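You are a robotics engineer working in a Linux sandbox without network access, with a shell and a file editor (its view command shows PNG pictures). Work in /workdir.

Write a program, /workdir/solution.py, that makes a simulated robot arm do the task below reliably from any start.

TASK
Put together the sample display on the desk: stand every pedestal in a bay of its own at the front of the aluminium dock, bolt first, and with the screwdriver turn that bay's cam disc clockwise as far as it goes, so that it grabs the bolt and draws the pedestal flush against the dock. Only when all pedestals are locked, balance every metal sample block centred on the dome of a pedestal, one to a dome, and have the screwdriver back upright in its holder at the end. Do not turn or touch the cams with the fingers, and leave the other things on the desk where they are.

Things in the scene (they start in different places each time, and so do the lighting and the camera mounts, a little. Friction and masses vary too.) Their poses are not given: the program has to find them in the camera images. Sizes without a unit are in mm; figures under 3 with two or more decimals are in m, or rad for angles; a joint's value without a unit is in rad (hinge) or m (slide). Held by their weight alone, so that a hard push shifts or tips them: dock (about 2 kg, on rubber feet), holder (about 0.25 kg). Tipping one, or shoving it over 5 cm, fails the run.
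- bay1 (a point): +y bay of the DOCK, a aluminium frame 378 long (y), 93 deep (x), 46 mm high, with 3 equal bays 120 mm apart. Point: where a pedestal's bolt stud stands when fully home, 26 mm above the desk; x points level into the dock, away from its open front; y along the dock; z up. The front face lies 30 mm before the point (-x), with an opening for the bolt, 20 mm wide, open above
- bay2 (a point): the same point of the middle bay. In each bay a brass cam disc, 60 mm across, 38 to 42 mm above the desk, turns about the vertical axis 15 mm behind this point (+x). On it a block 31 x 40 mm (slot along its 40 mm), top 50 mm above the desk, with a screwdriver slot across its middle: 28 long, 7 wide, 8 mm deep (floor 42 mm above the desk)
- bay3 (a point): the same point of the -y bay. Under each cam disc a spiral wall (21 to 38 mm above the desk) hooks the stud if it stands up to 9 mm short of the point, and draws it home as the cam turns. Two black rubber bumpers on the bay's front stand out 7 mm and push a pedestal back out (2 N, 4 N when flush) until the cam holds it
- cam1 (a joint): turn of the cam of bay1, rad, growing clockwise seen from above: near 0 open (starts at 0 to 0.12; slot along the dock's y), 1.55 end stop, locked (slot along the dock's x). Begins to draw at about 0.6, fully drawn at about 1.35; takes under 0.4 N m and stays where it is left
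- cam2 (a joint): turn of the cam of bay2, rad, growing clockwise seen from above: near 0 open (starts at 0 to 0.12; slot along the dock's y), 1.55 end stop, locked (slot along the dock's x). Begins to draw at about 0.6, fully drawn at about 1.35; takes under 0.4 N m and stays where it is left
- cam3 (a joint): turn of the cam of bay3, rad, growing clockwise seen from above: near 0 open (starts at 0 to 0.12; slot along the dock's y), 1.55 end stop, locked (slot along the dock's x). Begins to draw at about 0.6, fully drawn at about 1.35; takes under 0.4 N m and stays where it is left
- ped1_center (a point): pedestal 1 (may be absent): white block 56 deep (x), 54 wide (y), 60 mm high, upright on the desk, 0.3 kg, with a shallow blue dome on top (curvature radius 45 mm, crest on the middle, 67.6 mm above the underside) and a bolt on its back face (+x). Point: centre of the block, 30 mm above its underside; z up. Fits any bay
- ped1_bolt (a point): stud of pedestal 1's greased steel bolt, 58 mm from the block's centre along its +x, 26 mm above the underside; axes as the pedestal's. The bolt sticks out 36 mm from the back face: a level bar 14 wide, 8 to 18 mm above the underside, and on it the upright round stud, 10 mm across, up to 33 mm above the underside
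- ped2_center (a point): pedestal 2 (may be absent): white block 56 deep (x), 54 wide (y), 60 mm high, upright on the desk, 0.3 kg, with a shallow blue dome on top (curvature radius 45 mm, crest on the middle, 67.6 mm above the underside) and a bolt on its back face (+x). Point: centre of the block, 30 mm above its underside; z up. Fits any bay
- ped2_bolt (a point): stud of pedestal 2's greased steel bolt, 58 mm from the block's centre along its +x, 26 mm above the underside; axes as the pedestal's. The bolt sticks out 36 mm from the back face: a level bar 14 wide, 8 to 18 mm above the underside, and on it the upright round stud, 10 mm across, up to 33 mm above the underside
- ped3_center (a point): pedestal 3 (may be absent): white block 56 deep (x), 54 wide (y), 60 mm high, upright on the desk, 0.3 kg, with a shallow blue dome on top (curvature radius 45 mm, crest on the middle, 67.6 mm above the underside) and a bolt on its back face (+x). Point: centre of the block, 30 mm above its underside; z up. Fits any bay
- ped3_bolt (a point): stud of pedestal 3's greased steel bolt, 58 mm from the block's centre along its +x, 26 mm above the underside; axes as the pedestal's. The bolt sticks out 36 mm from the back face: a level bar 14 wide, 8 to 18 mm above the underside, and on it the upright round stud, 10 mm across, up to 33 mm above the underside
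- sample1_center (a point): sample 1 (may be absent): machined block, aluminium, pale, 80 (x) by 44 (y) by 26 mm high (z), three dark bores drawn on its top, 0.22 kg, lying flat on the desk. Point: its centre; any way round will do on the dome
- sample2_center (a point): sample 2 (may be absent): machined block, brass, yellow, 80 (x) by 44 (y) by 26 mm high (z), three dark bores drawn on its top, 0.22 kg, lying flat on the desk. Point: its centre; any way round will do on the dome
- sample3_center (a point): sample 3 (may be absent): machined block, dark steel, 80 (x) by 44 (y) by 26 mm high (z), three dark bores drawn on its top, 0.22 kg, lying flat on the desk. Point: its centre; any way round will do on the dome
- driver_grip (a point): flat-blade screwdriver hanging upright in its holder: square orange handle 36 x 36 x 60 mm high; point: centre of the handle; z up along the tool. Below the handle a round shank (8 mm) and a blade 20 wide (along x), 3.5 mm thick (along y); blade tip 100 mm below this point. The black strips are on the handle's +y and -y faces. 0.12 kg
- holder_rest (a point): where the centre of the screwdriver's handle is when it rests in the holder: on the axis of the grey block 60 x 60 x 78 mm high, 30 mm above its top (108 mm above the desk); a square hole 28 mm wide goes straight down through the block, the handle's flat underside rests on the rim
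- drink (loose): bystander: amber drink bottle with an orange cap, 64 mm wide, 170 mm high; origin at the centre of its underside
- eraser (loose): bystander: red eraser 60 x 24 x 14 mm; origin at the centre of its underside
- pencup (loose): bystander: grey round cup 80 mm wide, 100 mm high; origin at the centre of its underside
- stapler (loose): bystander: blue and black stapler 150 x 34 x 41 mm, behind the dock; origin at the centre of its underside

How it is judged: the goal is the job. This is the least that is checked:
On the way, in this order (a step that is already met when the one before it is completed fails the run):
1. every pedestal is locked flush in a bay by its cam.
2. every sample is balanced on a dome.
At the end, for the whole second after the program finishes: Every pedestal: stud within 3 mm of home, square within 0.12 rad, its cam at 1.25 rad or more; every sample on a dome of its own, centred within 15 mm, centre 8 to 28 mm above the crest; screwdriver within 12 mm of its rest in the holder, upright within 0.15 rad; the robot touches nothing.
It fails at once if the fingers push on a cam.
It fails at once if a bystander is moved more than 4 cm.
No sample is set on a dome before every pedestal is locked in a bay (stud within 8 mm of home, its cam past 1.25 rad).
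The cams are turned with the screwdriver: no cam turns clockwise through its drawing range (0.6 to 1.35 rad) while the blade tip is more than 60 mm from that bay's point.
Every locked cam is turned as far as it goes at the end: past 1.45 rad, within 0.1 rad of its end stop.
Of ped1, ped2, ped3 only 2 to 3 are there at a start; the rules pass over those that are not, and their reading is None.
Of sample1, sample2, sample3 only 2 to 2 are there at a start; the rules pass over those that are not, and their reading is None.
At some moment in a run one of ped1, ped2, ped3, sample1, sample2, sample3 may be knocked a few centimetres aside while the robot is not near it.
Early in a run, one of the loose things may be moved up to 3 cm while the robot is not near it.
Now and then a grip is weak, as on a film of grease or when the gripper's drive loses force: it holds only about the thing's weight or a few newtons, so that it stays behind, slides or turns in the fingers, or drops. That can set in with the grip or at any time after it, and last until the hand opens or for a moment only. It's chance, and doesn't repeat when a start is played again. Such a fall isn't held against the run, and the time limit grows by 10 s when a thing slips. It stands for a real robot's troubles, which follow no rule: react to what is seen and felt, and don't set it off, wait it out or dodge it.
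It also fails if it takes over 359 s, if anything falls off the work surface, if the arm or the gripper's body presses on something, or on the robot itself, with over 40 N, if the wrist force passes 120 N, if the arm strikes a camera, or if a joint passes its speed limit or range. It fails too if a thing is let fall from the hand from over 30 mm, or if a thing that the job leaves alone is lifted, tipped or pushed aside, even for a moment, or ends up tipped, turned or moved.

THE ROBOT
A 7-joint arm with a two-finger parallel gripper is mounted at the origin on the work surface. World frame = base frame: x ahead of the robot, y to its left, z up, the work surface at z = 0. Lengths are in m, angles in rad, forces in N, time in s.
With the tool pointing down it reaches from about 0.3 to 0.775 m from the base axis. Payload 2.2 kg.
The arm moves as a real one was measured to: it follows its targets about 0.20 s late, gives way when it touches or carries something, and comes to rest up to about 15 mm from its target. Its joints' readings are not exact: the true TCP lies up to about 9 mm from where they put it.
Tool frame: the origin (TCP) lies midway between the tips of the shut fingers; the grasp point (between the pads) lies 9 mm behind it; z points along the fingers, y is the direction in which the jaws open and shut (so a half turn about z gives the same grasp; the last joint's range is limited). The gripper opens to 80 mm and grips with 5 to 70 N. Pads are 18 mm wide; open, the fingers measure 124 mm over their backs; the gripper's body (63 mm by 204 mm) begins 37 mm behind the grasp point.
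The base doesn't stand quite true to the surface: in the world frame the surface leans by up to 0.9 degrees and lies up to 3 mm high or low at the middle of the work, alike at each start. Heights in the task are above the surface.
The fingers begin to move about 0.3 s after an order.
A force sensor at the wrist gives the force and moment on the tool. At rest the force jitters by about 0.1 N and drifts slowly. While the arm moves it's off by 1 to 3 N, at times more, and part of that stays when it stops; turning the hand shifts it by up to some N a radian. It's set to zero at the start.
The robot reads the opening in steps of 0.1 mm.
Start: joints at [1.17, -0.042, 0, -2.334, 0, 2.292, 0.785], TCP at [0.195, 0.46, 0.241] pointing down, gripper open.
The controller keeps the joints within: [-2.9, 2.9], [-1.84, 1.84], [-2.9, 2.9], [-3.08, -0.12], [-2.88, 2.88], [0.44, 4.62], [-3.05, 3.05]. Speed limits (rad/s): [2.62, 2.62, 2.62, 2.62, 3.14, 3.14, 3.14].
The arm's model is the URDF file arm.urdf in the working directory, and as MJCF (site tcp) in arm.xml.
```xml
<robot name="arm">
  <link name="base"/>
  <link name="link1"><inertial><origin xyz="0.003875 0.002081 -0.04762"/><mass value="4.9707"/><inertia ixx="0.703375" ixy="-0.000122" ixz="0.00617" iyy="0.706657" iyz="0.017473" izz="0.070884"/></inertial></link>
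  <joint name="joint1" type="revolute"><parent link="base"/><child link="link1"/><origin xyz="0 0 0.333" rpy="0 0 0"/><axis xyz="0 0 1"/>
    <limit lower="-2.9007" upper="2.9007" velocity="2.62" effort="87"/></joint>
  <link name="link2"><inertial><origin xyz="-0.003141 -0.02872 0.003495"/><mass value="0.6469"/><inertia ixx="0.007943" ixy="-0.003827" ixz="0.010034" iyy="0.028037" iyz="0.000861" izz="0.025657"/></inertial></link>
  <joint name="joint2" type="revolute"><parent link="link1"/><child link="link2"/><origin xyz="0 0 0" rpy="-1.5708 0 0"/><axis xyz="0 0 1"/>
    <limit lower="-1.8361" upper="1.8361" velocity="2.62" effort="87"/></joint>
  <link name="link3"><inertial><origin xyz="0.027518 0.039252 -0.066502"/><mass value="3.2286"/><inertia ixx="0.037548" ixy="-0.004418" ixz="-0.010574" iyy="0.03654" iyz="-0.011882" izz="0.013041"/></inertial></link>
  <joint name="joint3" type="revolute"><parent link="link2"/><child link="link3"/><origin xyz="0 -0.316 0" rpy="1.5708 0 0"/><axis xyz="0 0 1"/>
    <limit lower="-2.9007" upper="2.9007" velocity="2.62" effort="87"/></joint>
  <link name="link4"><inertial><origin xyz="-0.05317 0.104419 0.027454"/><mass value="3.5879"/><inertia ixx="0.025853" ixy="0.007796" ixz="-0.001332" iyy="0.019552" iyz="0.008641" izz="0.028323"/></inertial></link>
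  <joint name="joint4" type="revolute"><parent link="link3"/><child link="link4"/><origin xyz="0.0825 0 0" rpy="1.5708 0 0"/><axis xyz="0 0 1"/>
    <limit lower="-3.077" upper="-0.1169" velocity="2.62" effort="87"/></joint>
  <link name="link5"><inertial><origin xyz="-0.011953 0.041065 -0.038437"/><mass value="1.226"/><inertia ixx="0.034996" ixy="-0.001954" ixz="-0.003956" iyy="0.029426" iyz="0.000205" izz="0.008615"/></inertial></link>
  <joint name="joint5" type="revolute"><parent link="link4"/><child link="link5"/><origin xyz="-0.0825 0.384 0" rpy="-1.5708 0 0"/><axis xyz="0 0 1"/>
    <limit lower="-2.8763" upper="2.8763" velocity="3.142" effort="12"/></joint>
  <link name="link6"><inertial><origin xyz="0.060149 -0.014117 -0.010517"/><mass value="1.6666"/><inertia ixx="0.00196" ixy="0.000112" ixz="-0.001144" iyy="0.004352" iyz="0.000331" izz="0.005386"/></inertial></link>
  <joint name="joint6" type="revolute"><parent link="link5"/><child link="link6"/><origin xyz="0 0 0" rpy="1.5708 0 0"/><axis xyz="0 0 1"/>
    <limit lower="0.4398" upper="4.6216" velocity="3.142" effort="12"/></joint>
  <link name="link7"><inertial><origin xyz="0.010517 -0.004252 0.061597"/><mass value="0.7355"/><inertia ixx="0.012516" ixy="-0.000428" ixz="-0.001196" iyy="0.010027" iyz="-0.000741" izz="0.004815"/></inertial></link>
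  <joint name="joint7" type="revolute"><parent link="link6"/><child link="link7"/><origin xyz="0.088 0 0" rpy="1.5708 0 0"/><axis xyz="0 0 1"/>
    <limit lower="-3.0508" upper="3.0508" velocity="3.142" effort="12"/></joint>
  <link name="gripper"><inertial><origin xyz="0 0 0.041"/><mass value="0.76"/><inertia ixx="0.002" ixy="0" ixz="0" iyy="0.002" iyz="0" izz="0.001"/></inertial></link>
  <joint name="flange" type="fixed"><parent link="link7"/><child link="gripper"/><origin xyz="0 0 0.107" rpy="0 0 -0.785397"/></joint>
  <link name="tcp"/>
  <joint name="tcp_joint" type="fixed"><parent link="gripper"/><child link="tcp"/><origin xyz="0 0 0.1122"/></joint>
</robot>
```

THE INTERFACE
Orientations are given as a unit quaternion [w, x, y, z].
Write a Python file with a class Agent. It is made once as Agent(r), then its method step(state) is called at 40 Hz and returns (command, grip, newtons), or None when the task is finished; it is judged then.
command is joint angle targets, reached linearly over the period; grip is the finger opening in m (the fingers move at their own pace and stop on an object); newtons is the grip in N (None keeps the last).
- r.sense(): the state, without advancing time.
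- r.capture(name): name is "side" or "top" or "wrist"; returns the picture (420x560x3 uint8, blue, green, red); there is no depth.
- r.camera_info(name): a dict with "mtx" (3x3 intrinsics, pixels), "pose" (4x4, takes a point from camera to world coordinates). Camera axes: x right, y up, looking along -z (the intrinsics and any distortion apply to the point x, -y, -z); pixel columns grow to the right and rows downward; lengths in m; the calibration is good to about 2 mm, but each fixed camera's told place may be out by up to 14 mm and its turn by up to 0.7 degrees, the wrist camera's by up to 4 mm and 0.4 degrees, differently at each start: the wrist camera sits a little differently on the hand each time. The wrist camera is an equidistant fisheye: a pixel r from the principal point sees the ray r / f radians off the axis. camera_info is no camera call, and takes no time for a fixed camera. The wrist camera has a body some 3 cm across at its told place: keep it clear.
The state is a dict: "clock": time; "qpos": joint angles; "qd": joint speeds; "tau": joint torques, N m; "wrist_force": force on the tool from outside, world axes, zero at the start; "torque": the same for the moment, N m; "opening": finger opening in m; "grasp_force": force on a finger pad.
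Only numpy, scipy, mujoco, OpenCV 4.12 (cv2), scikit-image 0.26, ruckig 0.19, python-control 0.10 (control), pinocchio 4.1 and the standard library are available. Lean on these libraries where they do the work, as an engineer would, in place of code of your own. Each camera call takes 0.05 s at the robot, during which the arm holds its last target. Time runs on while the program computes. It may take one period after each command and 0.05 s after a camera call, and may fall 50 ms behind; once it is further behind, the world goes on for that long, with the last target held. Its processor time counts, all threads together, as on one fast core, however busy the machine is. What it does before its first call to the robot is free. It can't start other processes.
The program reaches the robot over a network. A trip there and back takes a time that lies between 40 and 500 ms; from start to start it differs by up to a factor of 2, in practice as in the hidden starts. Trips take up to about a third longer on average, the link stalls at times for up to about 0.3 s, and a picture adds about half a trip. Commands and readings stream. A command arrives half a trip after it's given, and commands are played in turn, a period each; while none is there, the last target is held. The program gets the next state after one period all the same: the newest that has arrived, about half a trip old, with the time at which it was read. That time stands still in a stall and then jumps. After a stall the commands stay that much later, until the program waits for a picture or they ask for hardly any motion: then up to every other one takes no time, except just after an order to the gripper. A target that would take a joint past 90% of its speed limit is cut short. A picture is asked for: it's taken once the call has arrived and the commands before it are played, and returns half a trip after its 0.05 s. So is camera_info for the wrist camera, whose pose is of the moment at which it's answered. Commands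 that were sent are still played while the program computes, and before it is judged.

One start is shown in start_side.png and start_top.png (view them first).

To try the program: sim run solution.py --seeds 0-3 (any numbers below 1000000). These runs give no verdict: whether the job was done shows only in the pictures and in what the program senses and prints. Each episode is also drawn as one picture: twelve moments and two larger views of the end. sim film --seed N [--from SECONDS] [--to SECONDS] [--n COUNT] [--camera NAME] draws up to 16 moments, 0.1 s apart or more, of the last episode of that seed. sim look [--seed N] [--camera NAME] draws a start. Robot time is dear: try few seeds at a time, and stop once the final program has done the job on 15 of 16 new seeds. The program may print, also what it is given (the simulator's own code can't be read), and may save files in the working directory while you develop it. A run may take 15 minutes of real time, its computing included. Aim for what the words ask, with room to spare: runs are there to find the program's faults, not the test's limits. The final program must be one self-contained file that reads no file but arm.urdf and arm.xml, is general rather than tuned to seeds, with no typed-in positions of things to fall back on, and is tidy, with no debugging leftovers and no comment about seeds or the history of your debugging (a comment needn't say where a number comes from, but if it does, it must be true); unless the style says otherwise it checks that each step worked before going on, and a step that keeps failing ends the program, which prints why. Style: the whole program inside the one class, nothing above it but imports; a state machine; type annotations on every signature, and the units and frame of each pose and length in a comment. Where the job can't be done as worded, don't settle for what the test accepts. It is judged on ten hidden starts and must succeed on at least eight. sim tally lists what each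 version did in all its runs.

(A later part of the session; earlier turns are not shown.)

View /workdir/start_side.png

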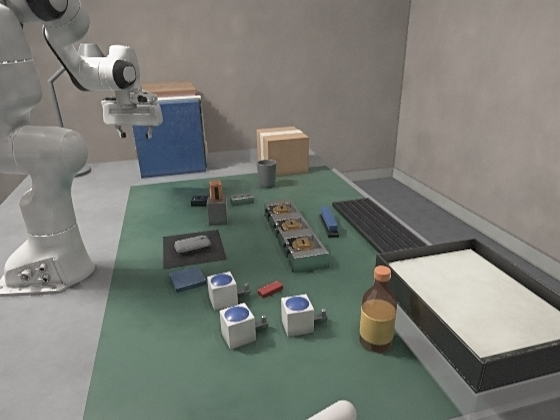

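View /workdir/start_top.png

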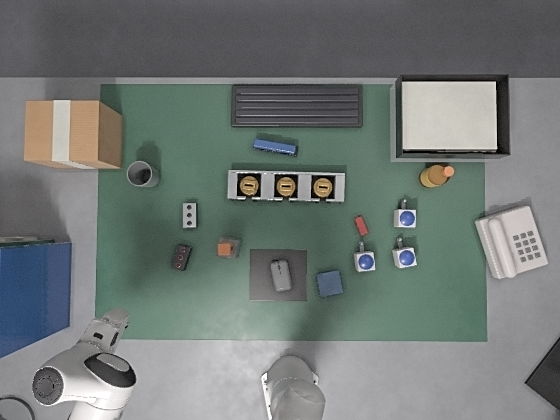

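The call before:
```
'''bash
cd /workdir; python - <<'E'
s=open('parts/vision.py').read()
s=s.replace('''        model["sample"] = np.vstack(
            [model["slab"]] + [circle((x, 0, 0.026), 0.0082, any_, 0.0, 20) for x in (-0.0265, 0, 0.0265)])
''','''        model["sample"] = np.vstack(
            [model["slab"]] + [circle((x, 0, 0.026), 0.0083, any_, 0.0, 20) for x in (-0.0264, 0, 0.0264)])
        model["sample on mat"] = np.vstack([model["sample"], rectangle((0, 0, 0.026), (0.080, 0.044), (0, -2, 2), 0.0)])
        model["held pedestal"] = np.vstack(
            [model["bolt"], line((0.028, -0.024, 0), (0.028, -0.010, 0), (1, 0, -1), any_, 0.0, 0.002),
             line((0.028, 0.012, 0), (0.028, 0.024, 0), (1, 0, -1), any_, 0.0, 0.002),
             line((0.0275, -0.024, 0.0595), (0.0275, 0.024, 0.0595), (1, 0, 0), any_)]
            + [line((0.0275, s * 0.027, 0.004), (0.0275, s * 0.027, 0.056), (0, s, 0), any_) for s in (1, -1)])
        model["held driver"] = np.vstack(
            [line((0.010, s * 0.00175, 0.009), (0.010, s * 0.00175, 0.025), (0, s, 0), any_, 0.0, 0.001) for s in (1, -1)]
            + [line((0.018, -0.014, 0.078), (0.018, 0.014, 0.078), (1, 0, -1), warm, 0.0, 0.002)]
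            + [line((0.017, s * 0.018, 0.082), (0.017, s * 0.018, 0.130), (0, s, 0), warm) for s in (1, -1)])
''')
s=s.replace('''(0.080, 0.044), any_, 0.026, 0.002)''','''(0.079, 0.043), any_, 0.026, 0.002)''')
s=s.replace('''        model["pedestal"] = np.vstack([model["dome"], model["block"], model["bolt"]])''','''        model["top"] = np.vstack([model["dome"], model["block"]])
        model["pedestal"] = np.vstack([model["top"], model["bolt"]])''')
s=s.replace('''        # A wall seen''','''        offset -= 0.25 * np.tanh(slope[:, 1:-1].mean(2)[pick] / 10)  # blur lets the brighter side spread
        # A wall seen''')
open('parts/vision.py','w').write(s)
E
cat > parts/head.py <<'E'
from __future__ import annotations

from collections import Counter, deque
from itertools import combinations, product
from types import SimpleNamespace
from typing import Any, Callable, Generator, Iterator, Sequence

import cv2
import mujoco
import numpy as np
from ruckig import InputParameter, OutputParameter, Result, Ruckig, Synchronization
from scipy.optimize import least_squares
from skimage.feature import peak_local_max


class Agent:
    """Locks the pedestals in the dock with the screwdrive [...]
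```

            yield from self._move(self.held.taken_at - (0, 0, 0.010, 0), 0.02,
                                  until=lambda: self._push((0, 0, -1)) > 5.0)
        yield from self._release(0.080)
        yield from self._move(self.spot + (0, 0, 0.060, 0), 0.1)
        return "survey"

    # ------------------------------------------------------------------ checks

    @staticmethod
    def _require(condition: bool, otherwise: str) -> None:
        """Fail the present state, with a reason, unless the condition holds."""
        if not condition:
            raise RuntimeError(otherwise)

    def _locked(self, bay: SimpleNamespace) -> bool:
        """Whether the bay has a pedestal and its cam is at the stop."""
        return bay.pedestal is not None and bay.cam > self.CAM_STOP - 0.06

    def _wrench(self) -> np.ndarray:
        """Force (N) and moment (N m) on the hand since it last rested, world axes."""
        return np.median(self.wrenches, axis=0) - self.tare

    def _push(self, direction: Sequence[float]) -> float:
        """How hard (N) the hand pushes in a direction (world)."""
        return float(-self._wrench()[:3] @ direction)

    def _watch(self) -> None:
        """Fail on a collision, or when the load has left the fingers."""
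        self._require(np.linalg.norm(self._wrench()[:3]) < 22.0, "the hand ran into something")
        if self.held is not None:
            self._require(self.state["opening"] > self.held.width - 0.006, f"the {self.held.kind} slipped out")

    # ------------------------------------------------------------------ handling

    def _brake(self) -> Steps:
        """Bring the reference to a halt, and take the load off whatever the hand presses on."""
        self.plan.control_interface = ControlInterface.Velocity
        output = OutputParameter(4)
        self.planner.reset()
        while self.planner.update(self.plan, output) == Result.Working:
            output.pass_to_input(self.plan)
            self.spot = np.array(output.new_position)
            yield
        self.plan.control_interface = ControlInterface.Position
        yield from self._rest()
        self._jump(self._spot_now())
        yield from self._rest()

    def _reachable(self, spot: np.ndarray) -> np.ndarray:
        """The spot with its yaw (rad) wrapped into the last joint's range."""
        middle = np.arctan2(spot[1], spot[0]) + np.pi / 4
        return np.r_[spot[:3], middle + self._wrap(spot[3] - middle)]

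    def _dock_spot(self, point: Sequence[float]) -> np.ndarray:
        """Spot at a point (m, dock frame), with the hand square to the dock."""
        return np.r_[self._apply(self.dock, point), self._yaw(self.dock)]

    def _aim(self, point: Sequence[float], goal: np.ndarray) -> np.ndarray:
        """Spot that puts a point of the load (m, its frame) at `goal` (pose, world), heading along the goal's x."""
        hand = self._hand()
        turn = self._wrap(self._yaw(goal) - self._yaw(hand @ self.held.grip))
        yaw = self._yaw(hand) + turn
        tilted = self._kinematics(self._solve_joints(np.r_[self.spot[:3], yaw], 12))[0]
        offset = tilted[:3, :3] @ self._apply(self.held.grip, point)
        return self._reachable(np.r_[goal[:3, 3] - offset, yaw])

    def _align(self, aim: Callable[[], np.ndarray], tolerance: float) -> Steps:
        """Bring the hand to the spot that `aim` gives, within `tolerance` (m)."""
        yield from self._move(aim(), 0.05)
        yield from self._settle(tolerance)
        self.log("align", self.dbg)  # DEV
        self._require(np.linalg.norm((self._spot_now() - aim())[:2]) < 0.002, "the arm does not settle on its target")

    def _touch_down(self, expected: np.ndarray, slow: float, slack: float, what: str,
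                    speed: float = 0.010, force: float = 2.0) -> Steps:
        """Go down until the load meets something, which must be within `slack` (m) of the `expected` spot.

        The last `slow` (m) are taken at `speed` (m/s), and the contact is felt at `force` (N).
        """
        above = np.r_[expected[:2], min(expected[2] + slow, self.spot[2]), expected[3]]
        touched = yield from self._move(above, 0.035, blend=0.1, until=lambda: self._push((0, 0, -1)) > force + 1.5)
        if not touched:
            touched = yield from self._move(expected - (0, 0, slack + 0.010, 0), speed,
                                            until=lambda: self._push((0, 0, -1)) > force)
        miss = self.spot[2] - expected[2]
        self.log("touch", what, touched, (self.spot - expected) * 1e3, self._wrench())  # DEV
        self._require(touched and abs(miss) < slack, f"the {self.held.kind} missed {what} by {miss * 1000:.0f} mm")

    def _set_fingers(self, opening: float) -> Steps:
        """Move the fingers towards an opening (m) and wait until they have stopped."""
        self.opening = opening
        yield from self._pause(0.3)
        self.robot.camera_info("wrist")
        recent: deque[float] = deque(maxlen=7)
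        for _ in range(100):
            yield
            recent.append(self.state["opening"])
            arrived = abs(recent[-1] - opening) < 0.002
            if arrived or (len(recent) == 7 and np.ptp(recent) < 0.0003 and self.state["grasp_force"] > 1.0):
                return

    def _locate(self, kind: str, guess: np.ndarray) -> Generator[None, None, tuple[np.ndarray, SimpleNamespace]]:
        """Bring the wrist camera straight above a thing near `guess` (world); its pose (world), and the view."""
        self.opening = 0.080
        self._track_bystanders()
        for _ in range(3):
            yaw = self._yaw(guess)
            position = self._apply(self._pose(guess[:3, 3], yaw), (-0.065, 0.018, self.THINGS[kind].height + 0.100))
            spot = self._reachable(np.r_[position, yaw])
            spot[2] = max(spot[2], self._safe_height([spot]))
            yield from self._travel(spot, 0.10)
            yield from self._settle(0.005)
            view = self._wrist_view()
            found = self._find(kind, view, self._area(guess, 0.075), guess[2, 3])
            self._require(bool(found), f"the {kind} is not where it was seen")
            pose, guess_before = min(found, key=lambda pose: self._apart(pose, guess)), guess
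            pose, support = self._fit([view], self._outline(kind), pose, (0.01, 0.01, 0.005, 0.003, 0.003, 0.1))
            self.log("locate", kind, self.show(guess), self.show(pose), support)  # DEV
            self._require(support > 0.55, f"the {kind} does not look as it should")
            guess = self._pose(pose[:3, 3], self._yaw(pose))
            if self._apart(pose, guess_before) < 0.025:
                break
        return guess, view

    def _grasp(self, kind: str, pose: np.ndarray, first_view: SimpleNamespace, spot: np.ndarray) -> Steps:
        """Look once more from above a grasp spot, then go down and close the fingers on the thing at `pose` (world)."""
        thing = self.THINGS[kind]
        place = np.linalg.inv(pose) @ self._spot_pose(spot)  # pose of the hand in the thing's frame
        yield from self._travel(spot + (0, 0, 0.060, 0), 0.10)
        yield from self._settle(0.002)
        pose, support = self._fit([first_view, self._wrist_view()], self._outline(kind), pose,
                                  (0.005, 0.005, 0.006, 0.004, 0.004, 0.05))
        self.log("grasp", kind, self.show(pose), support, self.show(place))  # DEV
        self._require(support > 0.5, f"the {kind} has moved")
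        hand = pose @ place
        spot = np.r_[hand[:3, 3], spot[3] + self._wrap(self._yaw(hand) - spot[3])]
        yield from self._move(spot + (0, 0, 0.045, 0), 0.08, blend=0.15)
        bumped = yield from self._move(spot, 0.05, until=lambda: self._push((0, 0, -1)) > 6.0)
        self._require(not bumped, f"the fingers met something on their way down to the {kind}")
        yield from self._settle(0.0012)
        grip = np.linalg.inv(self._hand()) @ pose
        self.newtons = thing.newtons
        yield from self._set_fingers(0.0)
        self._require(abs(self.state["opening"] - thing.width) < 0.004,
                      f"the fingers closed to {self.state['opening'] * 1000:.0f} mm on the {kind}")
        # The jaws have centred and squared the thing; the camera gives the rest.
        self.log("closed", self.state["opening"], self.state["grasp_force"], self.show(grip))  # DEV
        self.held = SimpleNamespace(**vars(thing), kind=kind, taken_at=self._spot_now(),
                                    grip=self._pose(grip[:3, 3] * (1, 0, 1)))
        self._jump(self.held.taken_at)

    def _lift(self, height: float) -> Steps:
        """Raise the load by `height` (m) and check that it came along."""
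        yield from self._move(self.spot + (0, 0, height, 0), 0.05)
        yield from self._rest()
        self._watch()
        self._track_grip(self._wrist_view())

    def _release(self, opening: float | None = None) -> Steps:
        """Let go, opening to `opening` (m) or just clear of the load."""
        opening = self.held.width + 0.018 if opening is None else opening
        self.held = None
        yield from self._set_fingers(opening)
        self._jump(self._spot_now())

    # ------------------------------------------------------------------ clearance

    def _obstacles(self) -> list[tuple[np.ndarray, Sequence[float], float]]:
        """What stands on the desk, as (pose in the world, box in that frame (m), rounding added to it (m))."""
        standing = [(self.dock, (-0.037, 0.063, -0.189, 0.189, 0, 0.050), 0.0),
                    (self.holder, (-0.030, 0.030, -0.030, 0.030, 0, 0.078), 0.0)]
        for name, radius, height in (("cap", 0.036, 0.170), ("cup", 0.044, 0.100)):
            if name in self.bystanders:
                standing.append((self.bystanders[name], (0, 0, 0, 0, 0, height), radius))
        poses = {kind: poses + [self.dock @ getattr(bay, kind) for bay in self.bays if getattr(bay, kind) is not None]
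                 for kind, poses in self.loose.items()}
        poses["driver"] = [] if self.driver is None else [self.driver]
        return standing + [(pose, box, 0.0) for kind in poses for pose in poses[kind] for box in self.THINGS[kind].boxes]

    def _finger_boxes(self, opening: float) -> list[tuple[float, ...]]:
        """Boxes (m, hand frame) round the fingers at an opening (m)."""
        inner = opening / 2
        return [(-0.011, 0.011, *sorted((side * inner, side * (inner + depth))), *height)
                for side in (1, -1) for depth, height in ((0.016, (0.0, 0.020)), (0.026, (0.020, 0.046)))]

    def _hand_points(self, opening: float) -> np.ndarray:
        """Points (m, hand frame) on the hand at a finger opening (m), and on its load."""
        points = [self._box_points(box, 0.012) for box in (*self.HAND_BOXES, *self._finger_boxes(opening))]
        if self.held is not None:
            points += [self._apply(self.held.grip, self._box_points(box, 0.012)) for box in self.held.boxes]
        return np.vstack(points)

    def _gaps(self, points: np.ndarray) -> Iterator[tuple[np.ndarray, np.ndarray]]:
        """Per obstacle, how far (m) each point (m, world) is beside it, and how far above its top."""
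        for pose, box, rounding in self._obstacles():
            local = self._apply(np.linalg.inv(pose), points)
            beside = np.maximum(np.maximum(np.array(box[0:4:2]) - local[:, :2], local[:, :2] - box[1:4:2]), 0)
            yield np.hypot(*beside.T) - rounding, local[:, 2] - box[5]

    def _clearance(self, points: np.ndarray) -> float:
        """Least distance (m) from points (m, world) to an obstacle."""
        return float(min(np.maximum(beside, above).min() for beside, above in self._gaps(points)))

    def _safe_height(self, spots: Sequence[np.ndarray]) -> float:
        """Lowest TCP height (m, world) at which the hand and its load pass over the obstacles at these spots."""
        outline = self._hand_points(self.held.width if self.held else 0.080)
        points = np.vstack([self._apply(self._pose((spot[0], spot[1], 0), spot[3]), outline) for spot in spots])
        return float(max(np.max(0.012 - above[beside < 0.015], initial=0.0) for beside, above in self._gaps(points)))

    def _travel(self, goal: np.ndarray, least: float) -> Steps:
        """Go to a spot by rising, crossing at a safe height of at least `least` (m, world), and coming down."""
        way = np.linalg.norm((goal - self.spot) * (1, 1, 0, 0.1))
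        if way > 0.006:
            height = max(least, self._safe_height(np.linspace(self.spot, goal, int(way / 0.025) + 2)))
            if self.spot[2] < height:
                yield from self._move(np.r_[self.spot[:2], height, self.spot[3]], 0.25, blend=0.15)
            over = np.r_[goal[:2], max(height, goal[2]), goal[3]]
            yield from self._move(over, 0.28 if self.held else 0.4, blend=0.1)
        yield from self._move(goal, 0.15)

    def _plan_grasp(self, kind: str, pose: np.ndarray) -> np.ndarray | None:
        """The grasp spot with the best room for the hand round a thing at `pose` (world), if any has enough.

        The hand may stand a little off the thing's middle: the closing jaws then draw the thing over.
        """
        thing = self.THINGS[kind]
        outline = self._hand_points(0.080)
        side = (0.080 - thing.width) / 2 - 0.004
        best, best_merit = None, -np.inf
        for turn, x, y in product((0.0, np.pi) if kind == "sample" else (0.0,), (0.0, 0.009, -0.009),
                                  np.linspace(-side, side, 5)):
            hand = pose @ self._pose((x, y, thing.height), turn)
            room = self._clearance(self._apply(hand, outline))
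            merit = min(room, 0.015) - 0.3 * (abs(x) + abs(y)) - 0.001 * turn
            spot = self._reachable(np.r_[hand[:3, 3], self._yaw(hand)])
            in_range = abs(np.arctan2(spot[1], spot[0]) + np.pi / 4 - spot[3]) < 2.85
            if room > 0.004 and in_range and merit > best_merit:
                best, best_merit = spot, merit
        return best

    def _push_clear(self, pose: np.ndarray) -> Generator[None, None, np.ndarray]:
        """Push a sample at `pose` (world) lengthwise with the shut fingers to where it can be grasped; its new pose."""
        thing = self.THINGS["sample"]
        outline, body = self._hand_points(0.0), self._box_points(thing.boxes[0], 0.012)
        for distance, way, turn in product(np.arange(0.03, 0.13, 0.02), (1, -1), (np.pi / 2, -np.pi / 2)):
            moved = pose @ self._pose((way * distance, 0, 0))
            start, end = (pose @ self._pose((way * x, 0, thing.height), turn) for x in (-0.066, distance - 0.053))
            swept = np.vstack([self._apply(start, outline), self._apply(end, outline), self._apply(moved, body)])
            if self._clearance(swept) > 0.006 and self._plan_grasp("sample", moved @ self._pose((-way * 0.01, 0, 0))) is not None:
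                break
        else:
            raise RuntimeError("there is no room to grasp the sample, nor to push it clear")
        first = self._reachable(np.r_[start[:3, 3], self._yaw(start)])
        self.log("push", distance, way, turn)  # DEV
        self.opening = 0.0
        yield from self._travel(first + (0, 0, 0.040, 0), 0.10)
        yield from self._settle(0.002)
        bumped = yield from self._move(first, 0.04, until=lambda: self._push((0, 0, -1)) > 5.0)
        self._require(not bumped, "the fingers met something on their way down behind the sample")
        yield from self._move(np.r_[end[:3, 3], first[3]], 0.04, until=lambda: np.linalg.norm(self._wrench()[:3]) > 8.0)
        yield from self._move(self.spot + np.r_[-0.008 * way * pose[:2, 0], 0, 0], 0.05)
        yield from self._move(self.spot + (0, 0, 0.040, 0), 0.1)
        return moved

    # ------------------------------------------------------------------ the scene

    def _top_view(self) -> SimpleNamespace:
        """A picture from the top camera, with its pose (world)."""
        image, info = self.robot.capture("top"), self.robot.camera_info("top")
        return SimpleNamespace(image=image.astype(np.float32), clear=np.ones(image.shape[:2], np.float32),
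                               pose=self._pose(self.top_offset) @ info["pose"], mtx=np.array(info["mtx"]), fisheye=False)

    def _wrist_view(self) -> SimpleNamespace:
        """A picture from the resting wrist camera, with its pose and the hand's (world), the gripper masked out."""
        image = self.robot.capture("wrist")
        self.state = self.robot.sense()
        hand = self._hand()
        clear = np.ones(image.shape[:2], np.float32)
        clear[int(self.wrist_mtx[1, 2] + 0.5 * self.wrist_mtx[1, 1]):] = 0  # the gripper's body, 0.5 rad off the axis
        view = SimpleNamespace(image=image.astype(np.float32), clear=clear, pose=hand @ self.mount, hand=hand,
                               mtx=self.wrist_mtx, fisheye=True)
        return self._hide(view, hand, self._finger_boxes(self.state["opening"]))

    def _hide_load(self, view: SimpleNamespace) -> SimpleNamespace:
        """The view without what the load covers."""
        return self._hide(view, view.hand @ self.held.grip, self.held.boxes)

    @staticmethod
    def _desk_area() -> tuple[float, ...]:
        """(x0, x1, y0, y1) in m, world: the part of the desk within the arm's reach."""
        return 0.2, 0.78, -0.62, 0.62

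    @staticmethod
    def _area(pose: np.ndarray, reach: float) -> tuple[float, ...]:
        """(x0, x1, y0, y1) in m, world: the square within `reach` (m) of a pose (world)."""
        return pose[0, 3] - reach, pose[0, 3] + reach, pose[1, 3] - reach, pose[1, 3] + reach

    @staticmethod
    def _apart(one: np.ndarray, other: np.ndarray) -> float:
        """Level distance (m) between two poses given in one frame."""
        return float(np.linalg.norm(one[:2, 3] - other[:2, 3]))

    def _outline(self, kind: str) -> np.ndarray:
        """The edge model (m, thing's frame) of a thing that stands free."""
        return self.edges["handle" if kind == "driver" else kind]

    def _find_dock(self, view: SimpleNamespace, area: Sequence[float], floor: float) -> np.ndarray:
        """Rough pose (world) of the dock, from three cam discs in a row within an area (m, world)."""
        discs = [pose[:3, 3] for pose in self._search(view, self.edges["disc"], area, floor, [0.0], 0.04, 0.55)[:6]]
        for row in combinations(discs, 3):
            right, middle, left = sorted(row, key=lambda point: point[1])
            along = left - right
            if abs(np.linalg.norm(along) - 0.240) < 0.02 and np.linalg.norm(middle - (left + right) / 2) < 0.008:
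                return self._pose(middle, np.arctan2(-along[0], along[1])) @ self._pose((-self.CAM_X, 0, 0))
        raise RuntimeError("the dock's three cam discs are not in sight")

    def _find(self, kind: str, view: SimpleNamespace, area: Sequence[float], floor: float) -> list[np.ndarray]:
        """Rough poses (world) of the things of a kind that stand at height `floor` in an area (m, world), best first."""
        if kind == "sample":
            return self._search(view, self.edges["sample on mat"], area, floor, np.arange(-1.55, 1.6, 0.1), 0.04, 0.5)
        quarter = np.arange(-0.75, 0.8, 0.125)
        if kind == "driver":
            return self._search(view, self.edges["handle"], area, floor, quarter, 0.04, 0.78)
        return [max((pose @ self._pose((0, 0, 0), turn) for turn in np.arange(4) * np.pi / 2),
                    key=lambda turned: self._bolt_contrast(view, turned))
                for pose in self._search(view, self.edges["top"], area, floor, quarter, 0.04, 0.62)]

    def _bolt_contrast(self, view: SimpleNamespace, pose: np.ndarray) -> float:
        """How much the place of the bolt of a pedestal at `pose` (world) differs in colour from the desk beside it."""
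        strips = np.array([[(x, y, 0.018) for x in np.arange(0.040, 0.063, 0.002)] for y in (-0.014, 0.0, 0.014)])
        left, bolt, right = self._read(view.image, self._pixels(view, pose, strips))
        return float(np.minimum(np.linalg.norm(bolt - left, axis=1), np.linalg.norm(bolt - right, axis=1)).mean())

    def _list_things(self, top: SimpleNamespace) -> None:
        """Note from a top view where the pedestals, the samples, the screwdriver and the tall bystanders are."""
        area, floor = self._desk_area(), self.dock[2, 3]
        self.loose["pedestal"] = self._find("pedestal", top, area, floor)
        self.loose["sample"] = self._find("sample", top, area, floor)[:self.SAMPLES]
        self.driver = next(iter(self._find("driver", top, area, floor)), None)
        if not self.pedestals:
            self._require(self.driver is not None and len(self.loose["pedestal"]) >= 2,
                          "the screwdriver or the pedestals are not in sight")
            self.pedestals, self.holder = min(len(self.loose["pedestal"]), len(self.bays)), self.driver
            known = [self.driver, *self.loose["sample"], *(self.dock @ self._pose((self.CAM_X, y, 0)) for y in self.BAY_Y)]
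            for name in ("cap", "cup"):
                for pose in self._search(top, self.edges[name], area, floor, [0.0], 0.04, 0.68):
                    if all(self._apart(pose, other) > 0.06 for other in known):
                        self.bystanders.setdefault(name, pose)
        self.log("things", {k: [self.show(p) for p in v] for k, v in self.loose.items()}, {k: self.show(p) for k, p in self.bystanders.items()})  # DEV

    def _track_bystanders(self) -> None:
        """Follow the tall bystanders with the top camera, in case one has been moved."""
        top = self._top_view()
        for name, pose in self.bystanders.items():
            found = self._search(top, self.edges[name], self._area(pose, 0.04), pose[2, 3], [0.0], 0.04, 0.72)
            self.bystanders[name] = found[0] if found else pose

    def _track_dock(self, view: SimpleNamespace) -> None:
        """Measure the dock anew, so that it is exact as seen from where the hand now is."""
        for bay in self.bays:
            for kind in ("pedestal", "sample"):
                if getattr(bay, kind) is not None:
                    view = self._hide(view, self.dock @ getattr(bay, kind), self.THINGS[kind].boxes[:1])
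        pose, support = self._fit([view], self.edges["dock"], self.dock, [0.004] * 3 + [0.006] * 3, (10, 6, 3, 2))
        self.log("dock", self.show(pose), support)  # DEV
        self._require(support > 0.55, "the dock is not where it was")
        self.dock = pose

    def _track_holder(self, view: SimpleNamespace, guess: np.ndarray) -> None:
        """Measure the holder near `guess` (world)."""
        if self.held is None:
            view = self._hide(view, guess, self.THINGS["driver"].boxes[:1])
        pose, support = self._fit([view], self.edges["holder"], guess, (0.003, 0.003, 0.002, 0.003, 0.003, 0.15), (10, 6, 3, 2))
        self.log("holder", self.show(pose), support)  # DEV
        self.holder = pose if support > 0.5 else guess

    def _track_grip(self, view: SimpleNamespace) -> None:
        """Measure how the load sits in the fingers, and fail if it has slipped too far to work with."""
        before = self.held.grip
        pose, support = self._fit([view], self.edges[self.held.edges], view.hand @ before,
                                  (0.001, 0.001, 0.001, 0.005, 0.01, 0.01))
        self.held.grip = np.linalg.inv(view.hand) @ pose
        self.log("grip", self.show(self.held.grip), support)  # DEV

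    def _track_work(self) -> SimpleNamespace:
        """Measure the load and the dock in one wrist picture; gives it with the load masked out."""
        view = self._wrist_view()
        self._track_grip(view)
        view = self._hide_load(view)
        self._track_dock(view)
        return view

    def _read_cam(self, view: SimpleNamespace, bay: SimpleNamespace) -> float:
        """Turn (rad, clockwise) of a bay's cam, from its slot."""
        axis = self.dock @ self._pose((self.CAM_X, bay.y, 0))
        guess = max((axis @ self._pose((0, 0, 0), -cam) for cam in np.arange(-0.05, 1.65, 0.04)),
                    key=lambda pose: self._support(view, pose, self.edges["slot"]))
        pose, support = self._fit([view], self.edges["slot"], guess, (5e-4, 5e-4, 2e-4, 1e-4, 1e-4, 0.1), (3, 2))
        self.log("slot", self.show(np.linalg.inv(axis) @ pose), support)  # DEV
        self._require(support > 0.45, "a cam's slot can't be made out")
        return -self._yaw(np.linalg.inv(axis) @ pose)

    def _read_pedestal(self, view: SimpleNamespace, bay: SimpleNamespace) -> None:
        """Note the bay's pedestal if the cam can reach its stud; one that stands short counts as loose."""
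        nominal = self.dock @ self._pose((-0.062, bay.y, 0))
        yaws = self._yaw(self.dock) + np.arange(-0.3, 0.31, 0.1)
        bay.pedestal = None
        for guess in self._search(view, self.edges["top"], self._area(nominal, 0.03), nominal[2, 3], yaws, 0.04, 0.45)[:1]:
            guess[:3, :3] = self.dock[:3, :3] @ self._pose((0, 0, 0), self._yaw(guess) - self._yaw(self.dock))[:3, :3]
            pose, support = self._fit([view], self.edges["top"], guess, (0.005, 0.005, 2e-4, 1e-3, 1e-3, 0.1))
            local = np.linalg.inv(self.dock) @ pose
            stud = self._apply(local, self.STUD) - (0, bay.y, 0)  # m from home, dock axes
            reach = 0.0084 if bay.cam < 1.0 else 0.003
            self.log("ped", stud * 1e3, self._yaw(local), support)  # DEV
            if support > 0.5 and stud[0] > -reach and abs(stud[1]) < 0.005 and abs(self._yaw(local)) < 0.12:
                bay.pedestal = local
            elif support > 0.5 and all(self._apart(pose, other) > 0.035 for other in self.loose["pedestal"]):
                self.loose["pedestal"].append(pose)

    def _read_sample(self, view: SimpleNamespace, bay: SimpleNamespace) -> np.ndarray | None:
        """Pose (dock frame) of the sample that is balanced on the bay's dome, if there is one."""
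        crest = self.dock @ bay.pedestal @ self._pose((0, 0, self.CREST))
        for guess in self._find("sample", view, self._area(crest, 0.02), crest[2, 3])[:1]:
            pose, support = self._fit([view], self.edges["sample"], guess, (0.005, 0.005, 0.001, 0.05, 0.05, 0.1))
            self.log("sample", self.show(np.linalg.inv(crest) @ pose), support)  # DEV
            if support > 0.5 and self._apart(pose, crest) < 0.012:
                return np.linalg.inv(self.dock) @ pose
        return None

E
python - <<'E'
s=open('parts/vision.py').read()
a=s.index("    def _fit(")
s=s[:a]+'''    def _fit(self, views: Sequence[SimpleNamespace], edges: np.ndarray, guess: np.ndarray, spread: Sequence[float],
             windows: Sequence[float] = (6, 4, 2.5, 2)) -> tuple[np.ndarray, float]:
        """Pose (world) of an edge model near `guess`, and its least support; `spread` (m, rad) is in its own frame."""
        pose = guess @ self._shift(self._adjust(
            views, edges, lambda x, view: np.linalg.inv(view.pose) @ guess @ self._shift(x), spread, windows))
        return pose, min(self._support(view, pose, edges) for view in views)

'''
open('parts/vision.py','w').write(s)
s=open('parts/motion.py').read().replace("def _solve_joints(self, spot: np.ndarray)","def _solve_joints(self, spot: np.ndarray, rounds: int = 3)").replace("for _ in range(3):\n            hand, jac","for _ in range(rounds):\n            hand, jac")
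open('parts/motion.py','w').write(s)
s=open('parts/head.py').read().replace("from ruckig import Input","from ruckig import ControlInterface, Input")
open('parts/head.py','w').write(s)
E
cat > dev/wrap.py <<'E'


import pickle, time, traceback, os
np.set_printoptions(precision=3, suppress=True, linewidth=200)
Base = Agent
class Agent(Base):
    def __init__(s, r):
        s.lines=[]; s.rec=[]; s.fits=[]; s.trace=[]; s.nv=0
        Base.__init__(s, r)
        s.tag=time.strftime('%H%M%S')+'_%d'%(abs(s.mount[0,3])*1e6%1000)
        print('tag', s.tag)
        import builtins
        globals()['print']=s.say
    def say(s,*a):
        import builtins
        builtins.print(*a); s.lines.append(' '.join(map(str,a)))
    def log(s,*a): s.lines.append('   %6.1f [v%d] '%(s.state['clock'],s.nv-1)+' '.join(str(round(x,3) if isinstance(x,float) else x) for x in a))
    def show(s,T,y=0): return np.round(np.r_[(T[:3,3]-(0,y,0))*1e3,cv2.Rodrigues(T[:3,:3].copy())[0].ravel()*57.3],1)
    def keep(s,v):
        v.id=s.nv; s.nv+=1
        s.rec.append(dict(vars(v),image=v.image.astype('uint8'),clear=v.clear.astype('uint8'),t=s.state['clock'],grip=None if s.held is None else s.held.grip,kind=None if s.held is None else s.held.kind,dock=s.dock,opening=s.state['opening'])); return v
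    def _wrist_view(s): return s.keep(Base._wrist_view(s))
    def _top_view(s): return s.keep(Base._top_view(s))
    def _fit(s,views,edges,guess,spread,*a):
        r=Base._fit(s,views,edges,guess,spread,*a)
        for v in views: s.fits.append((v.id,edges,r[0],r[1],np.packbits(v.clear>0)))
        return r
    def inject(s,o): return o
    def dump(s):
        pickle.dump((s.rec,s.fits,np.array(s.trace)),open(f'data/{s.tag}.pkl','wb')); open(f'data/{s.tag}.log','w').write('\n'.join(s.lines)+'\n')
    def step(s,st):
        try: o=s.inject(Base.step(s,st))
        except Exception:
            print(traceback.format_exc()); o=None
        s.trace.append(np.r_[st['clock'],s.spot[:4],s._spot_now()[:4],st['wrist_force'],st['torque'],st['opening'],st['grasp_force'],s.bias,s.friction,st['qpos']])
        if o is None or st['clock']>355:
            s.dump(); return None
        return o
E
cat > build.sh <<'E'
cd /workdir; cat parts/head.py parts/task.py parts/motion.py parts/vision.py > dev/full.py
grep -v '# DEV$' dev/full.py | sed -e :a -e '/^\n*$/{$d;N;ba' -e '}' > solution.py
cat dev/full.py dev/wrap.py > dev/run.py
E
cat > dev/show.py <<'E'
import sys,pickle,glob,os; sys.path.insert(0,'dev')
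from full import *
A=Agent.__new__(Agent); A.edges=A._edge_models()
def load(tag):
    f=max(glob.glob('data/*_*.pkl'),key=os.path.getmtime) if tag=='last' else f'data/{tag}.pkl'
    rec,fits,tr=pickle.load(open(f,'rb'))
    return [SimpleNamespace(**dict(r,image=r['image'].astype('f'),clear=r['clear'].astype('f'))) for r in rec],fits,tr
def draw(v,items,s=1.1):
    im=cv2.resize(v.image.astype('uint8'),None,fx=s,fy=s,interpolation=cv2.INTER_CUBIC)
    for T,e,c in items:
        w=SimpleNamespace(**vars(v))
        if c is not None: w.clear=np.unpackbits(c).reshape(420,560).astype('f')
        h=A._find_edges(w,np.linalg.inv(v.pose)@T,e,2.)
        for u,f,o in zip(A._pixels(v,T,h.points),h.found,h.offsets):
            cv2.circle(im,tuple(np.round(((u+.5)*s-.5)*16).astype(int)),12,(0,255,0) if f and abs(o)<1.2 else (0,0,255),-1,cv2.LINE_AA,4)
    cv2.putText(im,f'{v.id} t={v.t:.0f}',(5,20),0,.6,(0,255,255),2)
    return im
def tile(ims,n,f='m1.png'):
    ims=ims+[ims[0]*0]*(-len(ims)%n); cv2.imwrite(f,np.vstack([np.hstack(ims[i:i+n]) for i in range(0,len(ims),n)]))
if __name__=='__main__':
    V,F,_=load(sys.argv[1]); ids=[int(a) for a in sys.argv[2].split(',')]; s=float(sys.argv[3]) if len(sys.argv)>3 else 1.1
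    tile([draw(V[i],[(f[2],f[1],f[4]) for f in F if f[0]==i],s) for i in ids],int(1900/560/s),sys.argv[4] if len(sys.argv)>4 else 'm1.png')
E
sh build.sh; time sim run dev/run.py --seeds 0; cat $(ls -t data/*.log | head -1)
```

```text
seed 0: ran (194.68 s, 8.68 s of it while the program computed)
  peaks (forces smoothed over 0.04 s; joint_speed as a share of its limit): {'wrist_N': 4.85, 'joint_speed': 0.56}
  printed:
    tag 073340_427
       0.1 s  calibrate
       8.0 s  fetch pedestal
      18.3 s  seat pedestal
      30.9 s  inspect
      33.4 s  fetch pedestal
      41.7 s  seat pedestal
      52.4 s  inspect
      54.8 s  fetch pedestal
      54.8 s  fetch pedestal failed: a pedestal is neither in a bay nor standing on the desk
      55.7 s  recover
      57.2 s  survey
      59.6 s  inspect
      64.7 s  fetch pedestal
      72.8 s  seat pedestal
      82.8 s  inspect
      85.2 s  fetch driver
      94.6 s  lock cam
     112.6 s  lock cam
     130.3 s  lock cam
     130.3 s  return driver
     140.4 s  inspect
     142.2 s  fetch sample
     151.2 s  balance sample
     160.1 s  inspect
     162.1 s  fetch sample
     183.1 s  balance sample
     191.0 s  inspect
     192.8 s  done
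seed 0 drawn, picture: /workdir/pics/film_3_0.png
1 run
   0.1 s  calibrate
      8.0 [v3] mount [2.161 1.529 0.001] [ 0.025 -0.163 -0.005]
      8.0 [v3] things {'pedestal': [array([ 400. , -362. ,    7.7,    0. ,    0. ,   14.3]), array([ 396. , -218. ,    7.7,    0. ,    0. ,  -28.6])], 'sample': [array([548. , 326. ,   7.7,   0. ,   0. ,  20.1]), array([406. , 318. ,   7.7,   0. ,   0. ,   8.6])]} {'cap': array([ 662. , -466. ,    7.7,    0. ,    0. ,    0. ]), 'cup': array([674. , 464. ,   7.7,   0. ,   0. ,   0. ])}
   8.0 s  fetch pedestal
     12.7 [v5] locate pedestal [ 396.  -218.     7.7    0.     0.   -28.6] [ 394.4 -217.9    5.1   -0.    -0.   -29.9] 0.964
     14.4 [v6] grasp pedestal [ 394.5 -217.9    6.1   -0.    -0.1  -29.7] 0.667 [ 0.  0. 30.  0.  0.  0.]
     17.2 [v6] closed 0.054 59.976 [  0.3  -0.5 -30.5  -0.   -0.1   0.3]
     18.3 [v7] grip [ -1.4  -0.1 -30.5   0.    0.7   0.3] 0.878
  18.3 s  seat pedestal
     21.0 [v8] grip [ -1.6  -0.1 -30.8   0.    0.2   0.2] 0.89
     21.0 [v8] dock [611.4 -23.4   8.2  -0.1  -0.5  -8.8] 0.941
     23.5 [v8] align (array([-0.1,  0.6, -0. ,  0.1]), 3)
     26.4 [v8] touch the desk in front of the bay True [-0.55  -0.462 -2.383 -1.666] [-0.956 -0.447  3.54   0.096  0.236  0.032]
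     27.5 [v9] grip [ -1.3  -0.2 -30.3  -0.1   0.3   0.4] 0.89
     27.5 [v9] dock [611.3 -23.1   8.4  -0.   -0.4  -8.9] 0.768
  30.9 s  inspect
     33.4 [v10] dock [611.7 -23.7   8.1  -0.1  -0.5  -8.9] 0.996
     33.4 [v10] slot [-0.1 -0.  -0.  -0.  -0.  -1.9] 1.0
     33.4 [v10] bay 0.12 0.033 None None
     33.4 [v10] slot [-0.1 -0.  -0.   0.  -0.  -4.2] 1.0
     33.4 [v10] ped [-7.829  0.656 -0.117] 0.006 0.833
     33.4 [v10] bay 0.0 0.073 [-7.8  0.7 -0.1  0.  -0.   0.3] None
     33.4 [v10] slot [-0.  -0.  -0.   0.  -0.  -2.4] 1.0
     33.4 [v10] bay -0.12 0.043 None None
  33.4 s  fetch pedestal
     36.0 [v12] locate pedestal [ 400.  -362.     7.7    0.     0.    14.3] [ 398.9 -363.7    5.1   -0.    -0.    11.8] 0.95
     37.8 [v13] grasp pedestal [ 399.1 -363.     6.8   -0.    -0.    11.8] 0.721 [ 0.  0. 30.  0.  0.  0.]
     40.5 [v13] closed 0.054 59.958 [  0.3   0.3 -30.3  -0.    0.   -0.1]
     41.7 [v14] grip [ -0.9  -0.2 -30.   -0.1   1.3   0.5] 0.952
  41.7 s  seat pedestal
     44.6 [v15] grip [ -1.6  -0.5 -30.7  -0.2   1.3   0.6] 0.904
     44.6 [v15] dock [612.4 -24.8   7.8  -0.3  -0.4  -8.7] 0.93
     45.2 [v15] align (array([ 0.1, -0.1,  0.1,  0.1]), 0)
     48.2 [v15] touch the desk in front of the bay True [ 0.387 -0.083 -3.823  0.313] [-0.21   0.187  2.248  0.067  0.067  0.007]
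     49.2 [v16] grip [ -1.4  -0.6 -30.3  -0.3   1.5   0.7] 0.819
     49.2 [v16] dock [612.4 -24.3   8.   -0.3  -0.3  -8.8] 0.735
  52.4 s  inspect
     54.8 [v17] dock [611.7 -23.7   8.1  -0.1  -0.4  -8.9] 0.996
     54.8 [v17] slot [-0.1  0.  -0.  -0.  -0.  -1.8] 1.0
     54.8 [v17] bay 0.12 0.032 None None
     54.8 [v17] slot [-0.1  0.  -0.  -0.  -0.  -3.9] 1.0
     54.8 [v17] ped [-7.663  0.617 -0.11 ] 0.007 0.755
     54.8 [v17] bay 0.0 0.069 [-7.7  0.6 -0.1  0.  -0.   0.4] None
     54.8 [v17] slot [-0.  -0.1  0.   0.  -0.  -2.7] 1.0
     54.8 [v17] bay -0.12 0.048 None None
  54.8 s  fetch pedestal
  54.8 s  fetch pedestal failed: a pedestal is neither in a bay nor standing on the desk
  55.7 s  recover
  57.2 s  survey
     59.6 [v18] things {'pedestal': [array([548. , -14. ,   8.1,   0. ,   0. ,  -7.2]), array([ 462. , -122. ,    8.1,    0. ,    0. ,    0. ])], 'sample': [array([548. , 326. ,   8.1,   0. ,   0. ,  20.1]), array([406. , 318. ,   8.1,   0. ,   0. ,   8.6])]} {'cap': array([ 662. , -466. ,    7.7,    0. ,    0. ,    0. ]), 'cup': array([674. , 464. ,   7.7,   0. ,   0. ,   0. ])}
  59.6 s  inspect
     64.7 [v19] dock [611.7 -23.7   8.   -0.1  -0.5  -8.9] 0.996
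     64.7 [v19] slot [-0.1  0.  -0.  -0.  -0.  -2.2] 1.0
     64.7 [v19] bay 0.12 0.039 None None
     64.7 [v19] slot [-0.1  0.  -0.  -0.  -0.  -3.6] 1.0
     64.7 [v19] ped [-7.554  0.341 -0.124] 0.001 0.961
     64.7 [v19] bay 0.0 0.062 [-7.6  0.3 -0.1  0.  -0.   0. ] None
     64.7 [v19] slot [-0.  -0.1  0.   0.  -0.  -2.4] 1.0
     64.7 [v19] bay -0.12 0.042 None None
  64.7 s  fetch pedestal
     67.1 [v21] locate pedestal [ 462.  -122.     8.1    0.     0.     0. ] [ 460.9 -123.6    4.9   -0.    -0.    -8.9] 0.95
     68.9 [v22] grasp pedestal [ 460.9 -123.4    6.1   -0.    -0.2   -8.8] 0.698 [-9.  0. 30.  0.  0.  0.]
     71.7 [v22] closed 0.054 59.991 [  9.1  -0.7 -30.4  -0.   -0.2   0. ]
     72.8 [v23] grip [  7.3  -0.2 -30.9  -0.1   0.6   0.4] 0.911
  72.8 s  seat pedestal
     75.0 [v24] grip [  7.1  -0.3 -31.1  -0.1   0.7   0.6] 0.844
     75.0 [v24] dock [612.4 -24.9   7.7  -0.3  -0.5  -8.7] 0.963
     75.7 [v24] align (array([ 0.4, -0.1,  0. ,  0.1]), 0)
     78.6 [v24] touch the desk in front of the bay True [ 0.32   0.004 -3.387 -1.09 ] [-0.538  0.189  2.006 -0.02   0.103 -0.008]
     79.7 [v25] grip [  7.3  -0.3 -30.8  -0.1   0.7   0.6] 0.878
     79.7 [v25] dock [611.8 -24.5   7.1  -0.5  -0.5  -8.6] 0.766
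  82.8 s  inspect
     85.2 [v26] dock [611.7 -23.8   8.1  -0.2  -0.5  -8.9] 0.992
     85.2 [v26] slot [-0.  0.  0. -0. -0. -2.] 1.0
     85.2 [v26] bay 0.12 0.034 None None
     85.2 [v26] slot [-0.  -0.  -0.   0.  -0.  -3.7] 1.0
     85.2 [v26] ped [-7.719  0.33  -0.111] 0.002 0.804
     85.2 [v26] bay 0.0 0.065 [-7.7  0.3 -0.1  0.  -0.   0.1] None
     85.2 [v26] slot [-0.  -0.  -0.   0.  -0.  -2.1] 1.0
     85.2 [v26] ped [-7.981 -0.603 -0.069] 0.001 0.922
     85.2 [v26] bay -0.12 0.037 [-8.  -0.6 -0.1  0.  -0.   0. ] None
  85.2 s  fetch driver
     87.6 [v28] locate driver [422.  198.    8.1   0.    0.    0. ] [418.4 199.1   3.4  -0.   -0.    1.4] 1.0
     87.6 [v28] holder [418.  199.3   7.   -0.   -0.   -1.3] 0.891
     89.8 [v31] grasp driver [418.8 199.2   5.8  -0.    0.    1.6] 0.712 [ -0.   0. 100.   0.   0.   0.]
     92.8 [v31] closed 0.036 69.997 [ -0.   -0.3 -99.9  -0.   -0.    0. ]
     94.0 [v32] grip [ -1.6   0.1 -99.    0.   -0.8   0.2] 0.467
  94.6 s  lock cam
     97.9 [v33] grip [ -1.6   0.5 -99.3   0.   -0.9   0.3] 0.817
     97.9 [v33] dock [613.5 -24.3   6.7  -0.4  -0.5  -8.9] 1.0
     97.9 [v33] slot [ 0.3 -0.1  0.   0.   0.  -2.3] 1.0
     97.9 [v33] ped [-8.227 -1.456 -0.092] -0.007 0.892
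     99.6 [v33] align (array([ 0.3, -0.3, -0.1, -0. ]), 1)
     99.8 [v34] grip [  -2.2    0.4 -100.3   -0.2   -1.     0.3] 0.933
     99.8 [v34] dock [613.3 -24.1   6.6  -0.5  -0.5  -8.9] 0.98
    101.9 [v34] touch the floor of the slot True [ 1.051 -0.476 -2.37  -0.059] [-0.514  0.3    2.219  0.02   0.106  0.005]
    109.6 [v34] turned False 1.886 [ 0.26  -0.632 -0.239  0.114 -0.069  0.454]
    112.6 [v35] grip [ -2.    0.4 -99.8  -0.1  -1.    0.3] 0.881
    112.6 [v35] dock [613.2 -24.6   7.3  -0.5  -0.4  -8.8] 0.971
    112.6 [v35] slot [ -0.   0.  -0.   0.  -0. -89.] 1.0
    112.6 [v35] cam 1.553
 112.6 s  lock cam
    115.1 [v36] grip [  -2.2    0.7 -100.9   -0.1   -1.1    0.5] 0.9
    115.1 [v36] dock [612.2 -23.2   7.5  -0.5  -0.4  -8.9] 1.0
    115.1 [v36] slot [ 0.  -0.  -0.   0.   0.  -4.1] 1.0
    115.1 [v36] ped [-7.851 -0.414 -0.108] -0.013 0.824
    117.2 [v36] align (array([ 0.4,  0.1, -0.1,  0. ]), 1)
    117.4 [v37] grip [  -2.6    0.3 -101.4   -0.3   -1.1    0.5] 1.0
    117.4 [v37] dock [612.  -22.9   7.8  -0.4  -0.4  -8.9] 0.992
    119.6 [v37] touch the floor of the slot True [ 1.202 -0.67  -3.69  -0.22 ] [-0.18  -0.062  2.117 -0.006  0.112  0.005]
    127.2 [v37] turned False 1.889 [ 0.497  0.1   -0.307  0.176 -0.041  0.482]
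    130.3 [v38] grip [  -2.5    0.4 -101.1   -0.2   -1.1    0.5] 0.8
    130.3 [v38] dock [611.9 -23.2   7.8  -0.2  -0.4  -8.9] 0.996
    130.3 [v38] slot [ -0.    0.2  -0.   -0.   -0.  -89.1] 1.0
    130.3 [v38] cam 1.555
 130.3 s  lock cam
 130.3 s  return driver
    132.9 [v39] grip [  -1.8    0.4 -100.     0.1   -1.     0.3] 0.967
    132.9 [v39] holder [418.9 199.8   7.5  -0.    0.   -1.4] 0.97
    134.4 [v39] align (array([-0.1,  0.4, -0.8,  0.2]), 1)
    138.2 [v39] touch the holder's rim True [ 0.552 -0.109 -1.886 -2.77 ] [-0.205 -0.115  2.235 -0.024  0.086  0.009]
    140.4 [v40] driver rests [-1.1 -0.4 -3.5  0.  -0.  -0.3] 0.75
 140.4 s  inspect
    142.2 [v41] dock [611.7 -23.7   8.2  -0.1  -0.4  -8.9] 0.985
    142.2 [v41] slot [-0.1 -0.  -0.  -0.  -0.  -2.1] 1.0
    142.2 [v41] bay 0.12 0.036 None None
    142.2 [v41] slot [ -0.    0.1  -0.   -0.   -0.  -88.4] 1.0
    142.2 [v41] ped [-0.145  2.648 -0.174] -0.002 0.735
    142.2 [v41] bay 0.0 1.543 [-0.1  2.6 -0.2 -0.  -0.  -0.1] None
    142.2 [v41] slot [ -0.   -0.   -0.    0.    0.  -88.8] 1.0
    142.2 [v41] ped [-0.022  2.809 -0.138] -0.006 0.902
    142.2 [v41] bay -0.12 1.55 [-0.   2.8 -0.1  0.  -0.  -0.4] None
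 142.2 s  fetch sample
    145.0 [v43] locate sample [548.  326.    8.1   0.    0.   20.1] [545.5 325.8   4.1   0.    0.   21.3] 0.978
    147.2 [v44] grasp sample [545.2 326.    7.2   0.1  -0.2  21.1] 0.672 [0. 0. 8. 0. 0. 0.]
    150.1 [v44] closed 0.044 49.997 [ 0.2  0.3 -8.5 -0.1 -0.2 -0.1]
    151.2 [v45] grip [-1.8  0.4 -9.3 -0.2  0.1 -0.2] 0.889
 151.2 s  balance sample
    154.7 [v46] grip [-1.8  0.4 -9.1 -0.1  0.1  0.5] 0.926
    154.7 [v46] dock [612.6 -24.5   7.6  -0.3  -0.5  -8.8] 0.936
    156.9 [v46] align (array([ 0. ,  0.2, -0. ,  0. ]), 2)
    158.9 [v46] touch the dome True [-0.22  -0.145 -2.083 -0.488] [-0.506 -0.076  1.247  0.019  0.063  0.001]
    158.9 [v46] on dome [-0.22  -0.145 -2.083 -0.488]
 160.1 s  inspect
    162.1 [v47] dock [611.7 -23.8   8.2  -0.2  -0.4  -8.8] 0.996
    162.1 [v47] slot [-0.   0.  -0.  -0.  -0.  -2.4] 1.0
    162.1 [v47] bay 0.12 0.042 None None
    162.1 [v47] slot [ -0.1   0.1  -0.   -0.   -0.  -89.1] 1.0
    162.1 [v47] ped [ 0.118  2.537 -0.177] -0.006 0.922
    162.1 [v47] bay 0.0 1.554 [ 0.1  2.5 -0.2 -0.  -0.  -0.3] None
    162.1 [v47] slot [ -0.1   0.1  -0.    0.   -0.  -88.5] 1.0
    162.1 [v47] sample [ 3.1 -0.8 -0.4 -0.   0.6  2. ] 0.828
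    162.1 [v47] bay -0.12 1.545 [-0.   2.8 -0.1  0.  -0.  -0.4] [ 3.1 -0.8 67.2 -0.   0.6  2. ]
 162.1 s  fetch sample
    165.5 [v49] locate sample [406.  318.    8.1   0.    0.    8.6] [401.6 320.2   4.3  -0.    0.    7.6] 0.821
    165.5 [v49] push 0.05 1 1.571
    176.8 [v51] locate sample [451.2 326.8   4.3   0.    0.    7.6] [455.1 327.1   4.   -0.    0.    7.8] 0.806
    179.1 [v52] grasp sample [454.9 327.4   6.9   0.   -0.1   8.2] 0.627 [ 0. 14.  8.  0.  0.  0.]
    181.9 [v52] closed 0.044 49.999 [  0.1 -14.   -8.5   0.   -0.1   0. ]
    183.1 [v53] grip [ 0.  -0.2 -7.1 -0.   0.1 -0.2] 0.358
 183.1 s  balance sample
    187.4 [v54] grip [-0.4 -0.4 -6.6 -0.   0.2 -0.2] 0.566
    187.4 [v54] dock [611.4 -23.3   8.1  -0.1  -0.4  -8.8] 0.98
    188.2 [v54] align (array([-0.1, -0.3, -0.2, -0.1]), 0)
    189.8 [v54] touch the dome True [-0.275  0.323 -0.033  1.714] [-0.047 -0.103  1.172  0.008  0.057 -0.001]
    189.8 [v54] on dome [-0.275  0.323 -0.033  1.714]
 191.0 s  inspect
    192.8 [v55] dock [611.6 -23.8   8.3  -0.1  -0.3  -8.8] 0.996
    192.8 [v55] slot [-0.1  0.  -0.  -0.  -0.  -2. ] 1.0
    192.8 [v55] bay 0.12 0.036 None None
    192.8 [v55] slot [ -0.2   0.2  -0.    0.   -0.  -89.1] 1.0
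    192.8 [v55] sample [ 1.1  0.1 -0.2 -1.6 -0.8  1.1] 0.821
    192.8 [v55] bay 0.0 1.555 [ 0.1  2.5 -0.2 -0.  -0.  -0.3] [ 1.1  0.1 67.4 -1.6 -0.8  1.1]
    192.8 [v55] slot [ -0.2   0.1  -0.    0.   -0.  -88.8] 1.0
    192.8 [v55] sample [ 3.2 -0.6 -0.3 -0.2  0.6  1.9] 0.828
    192.8 [v55] bay -0.12 1.549 [-0.   2.8 -0.1  0.  -0.  -0.4] [ 3.2 -0.6 67.3 -0.2  0.6  1.9]
 192.8 s  done

real	4m14.378s
user	0m0.037s
sys	0m0.005s
```

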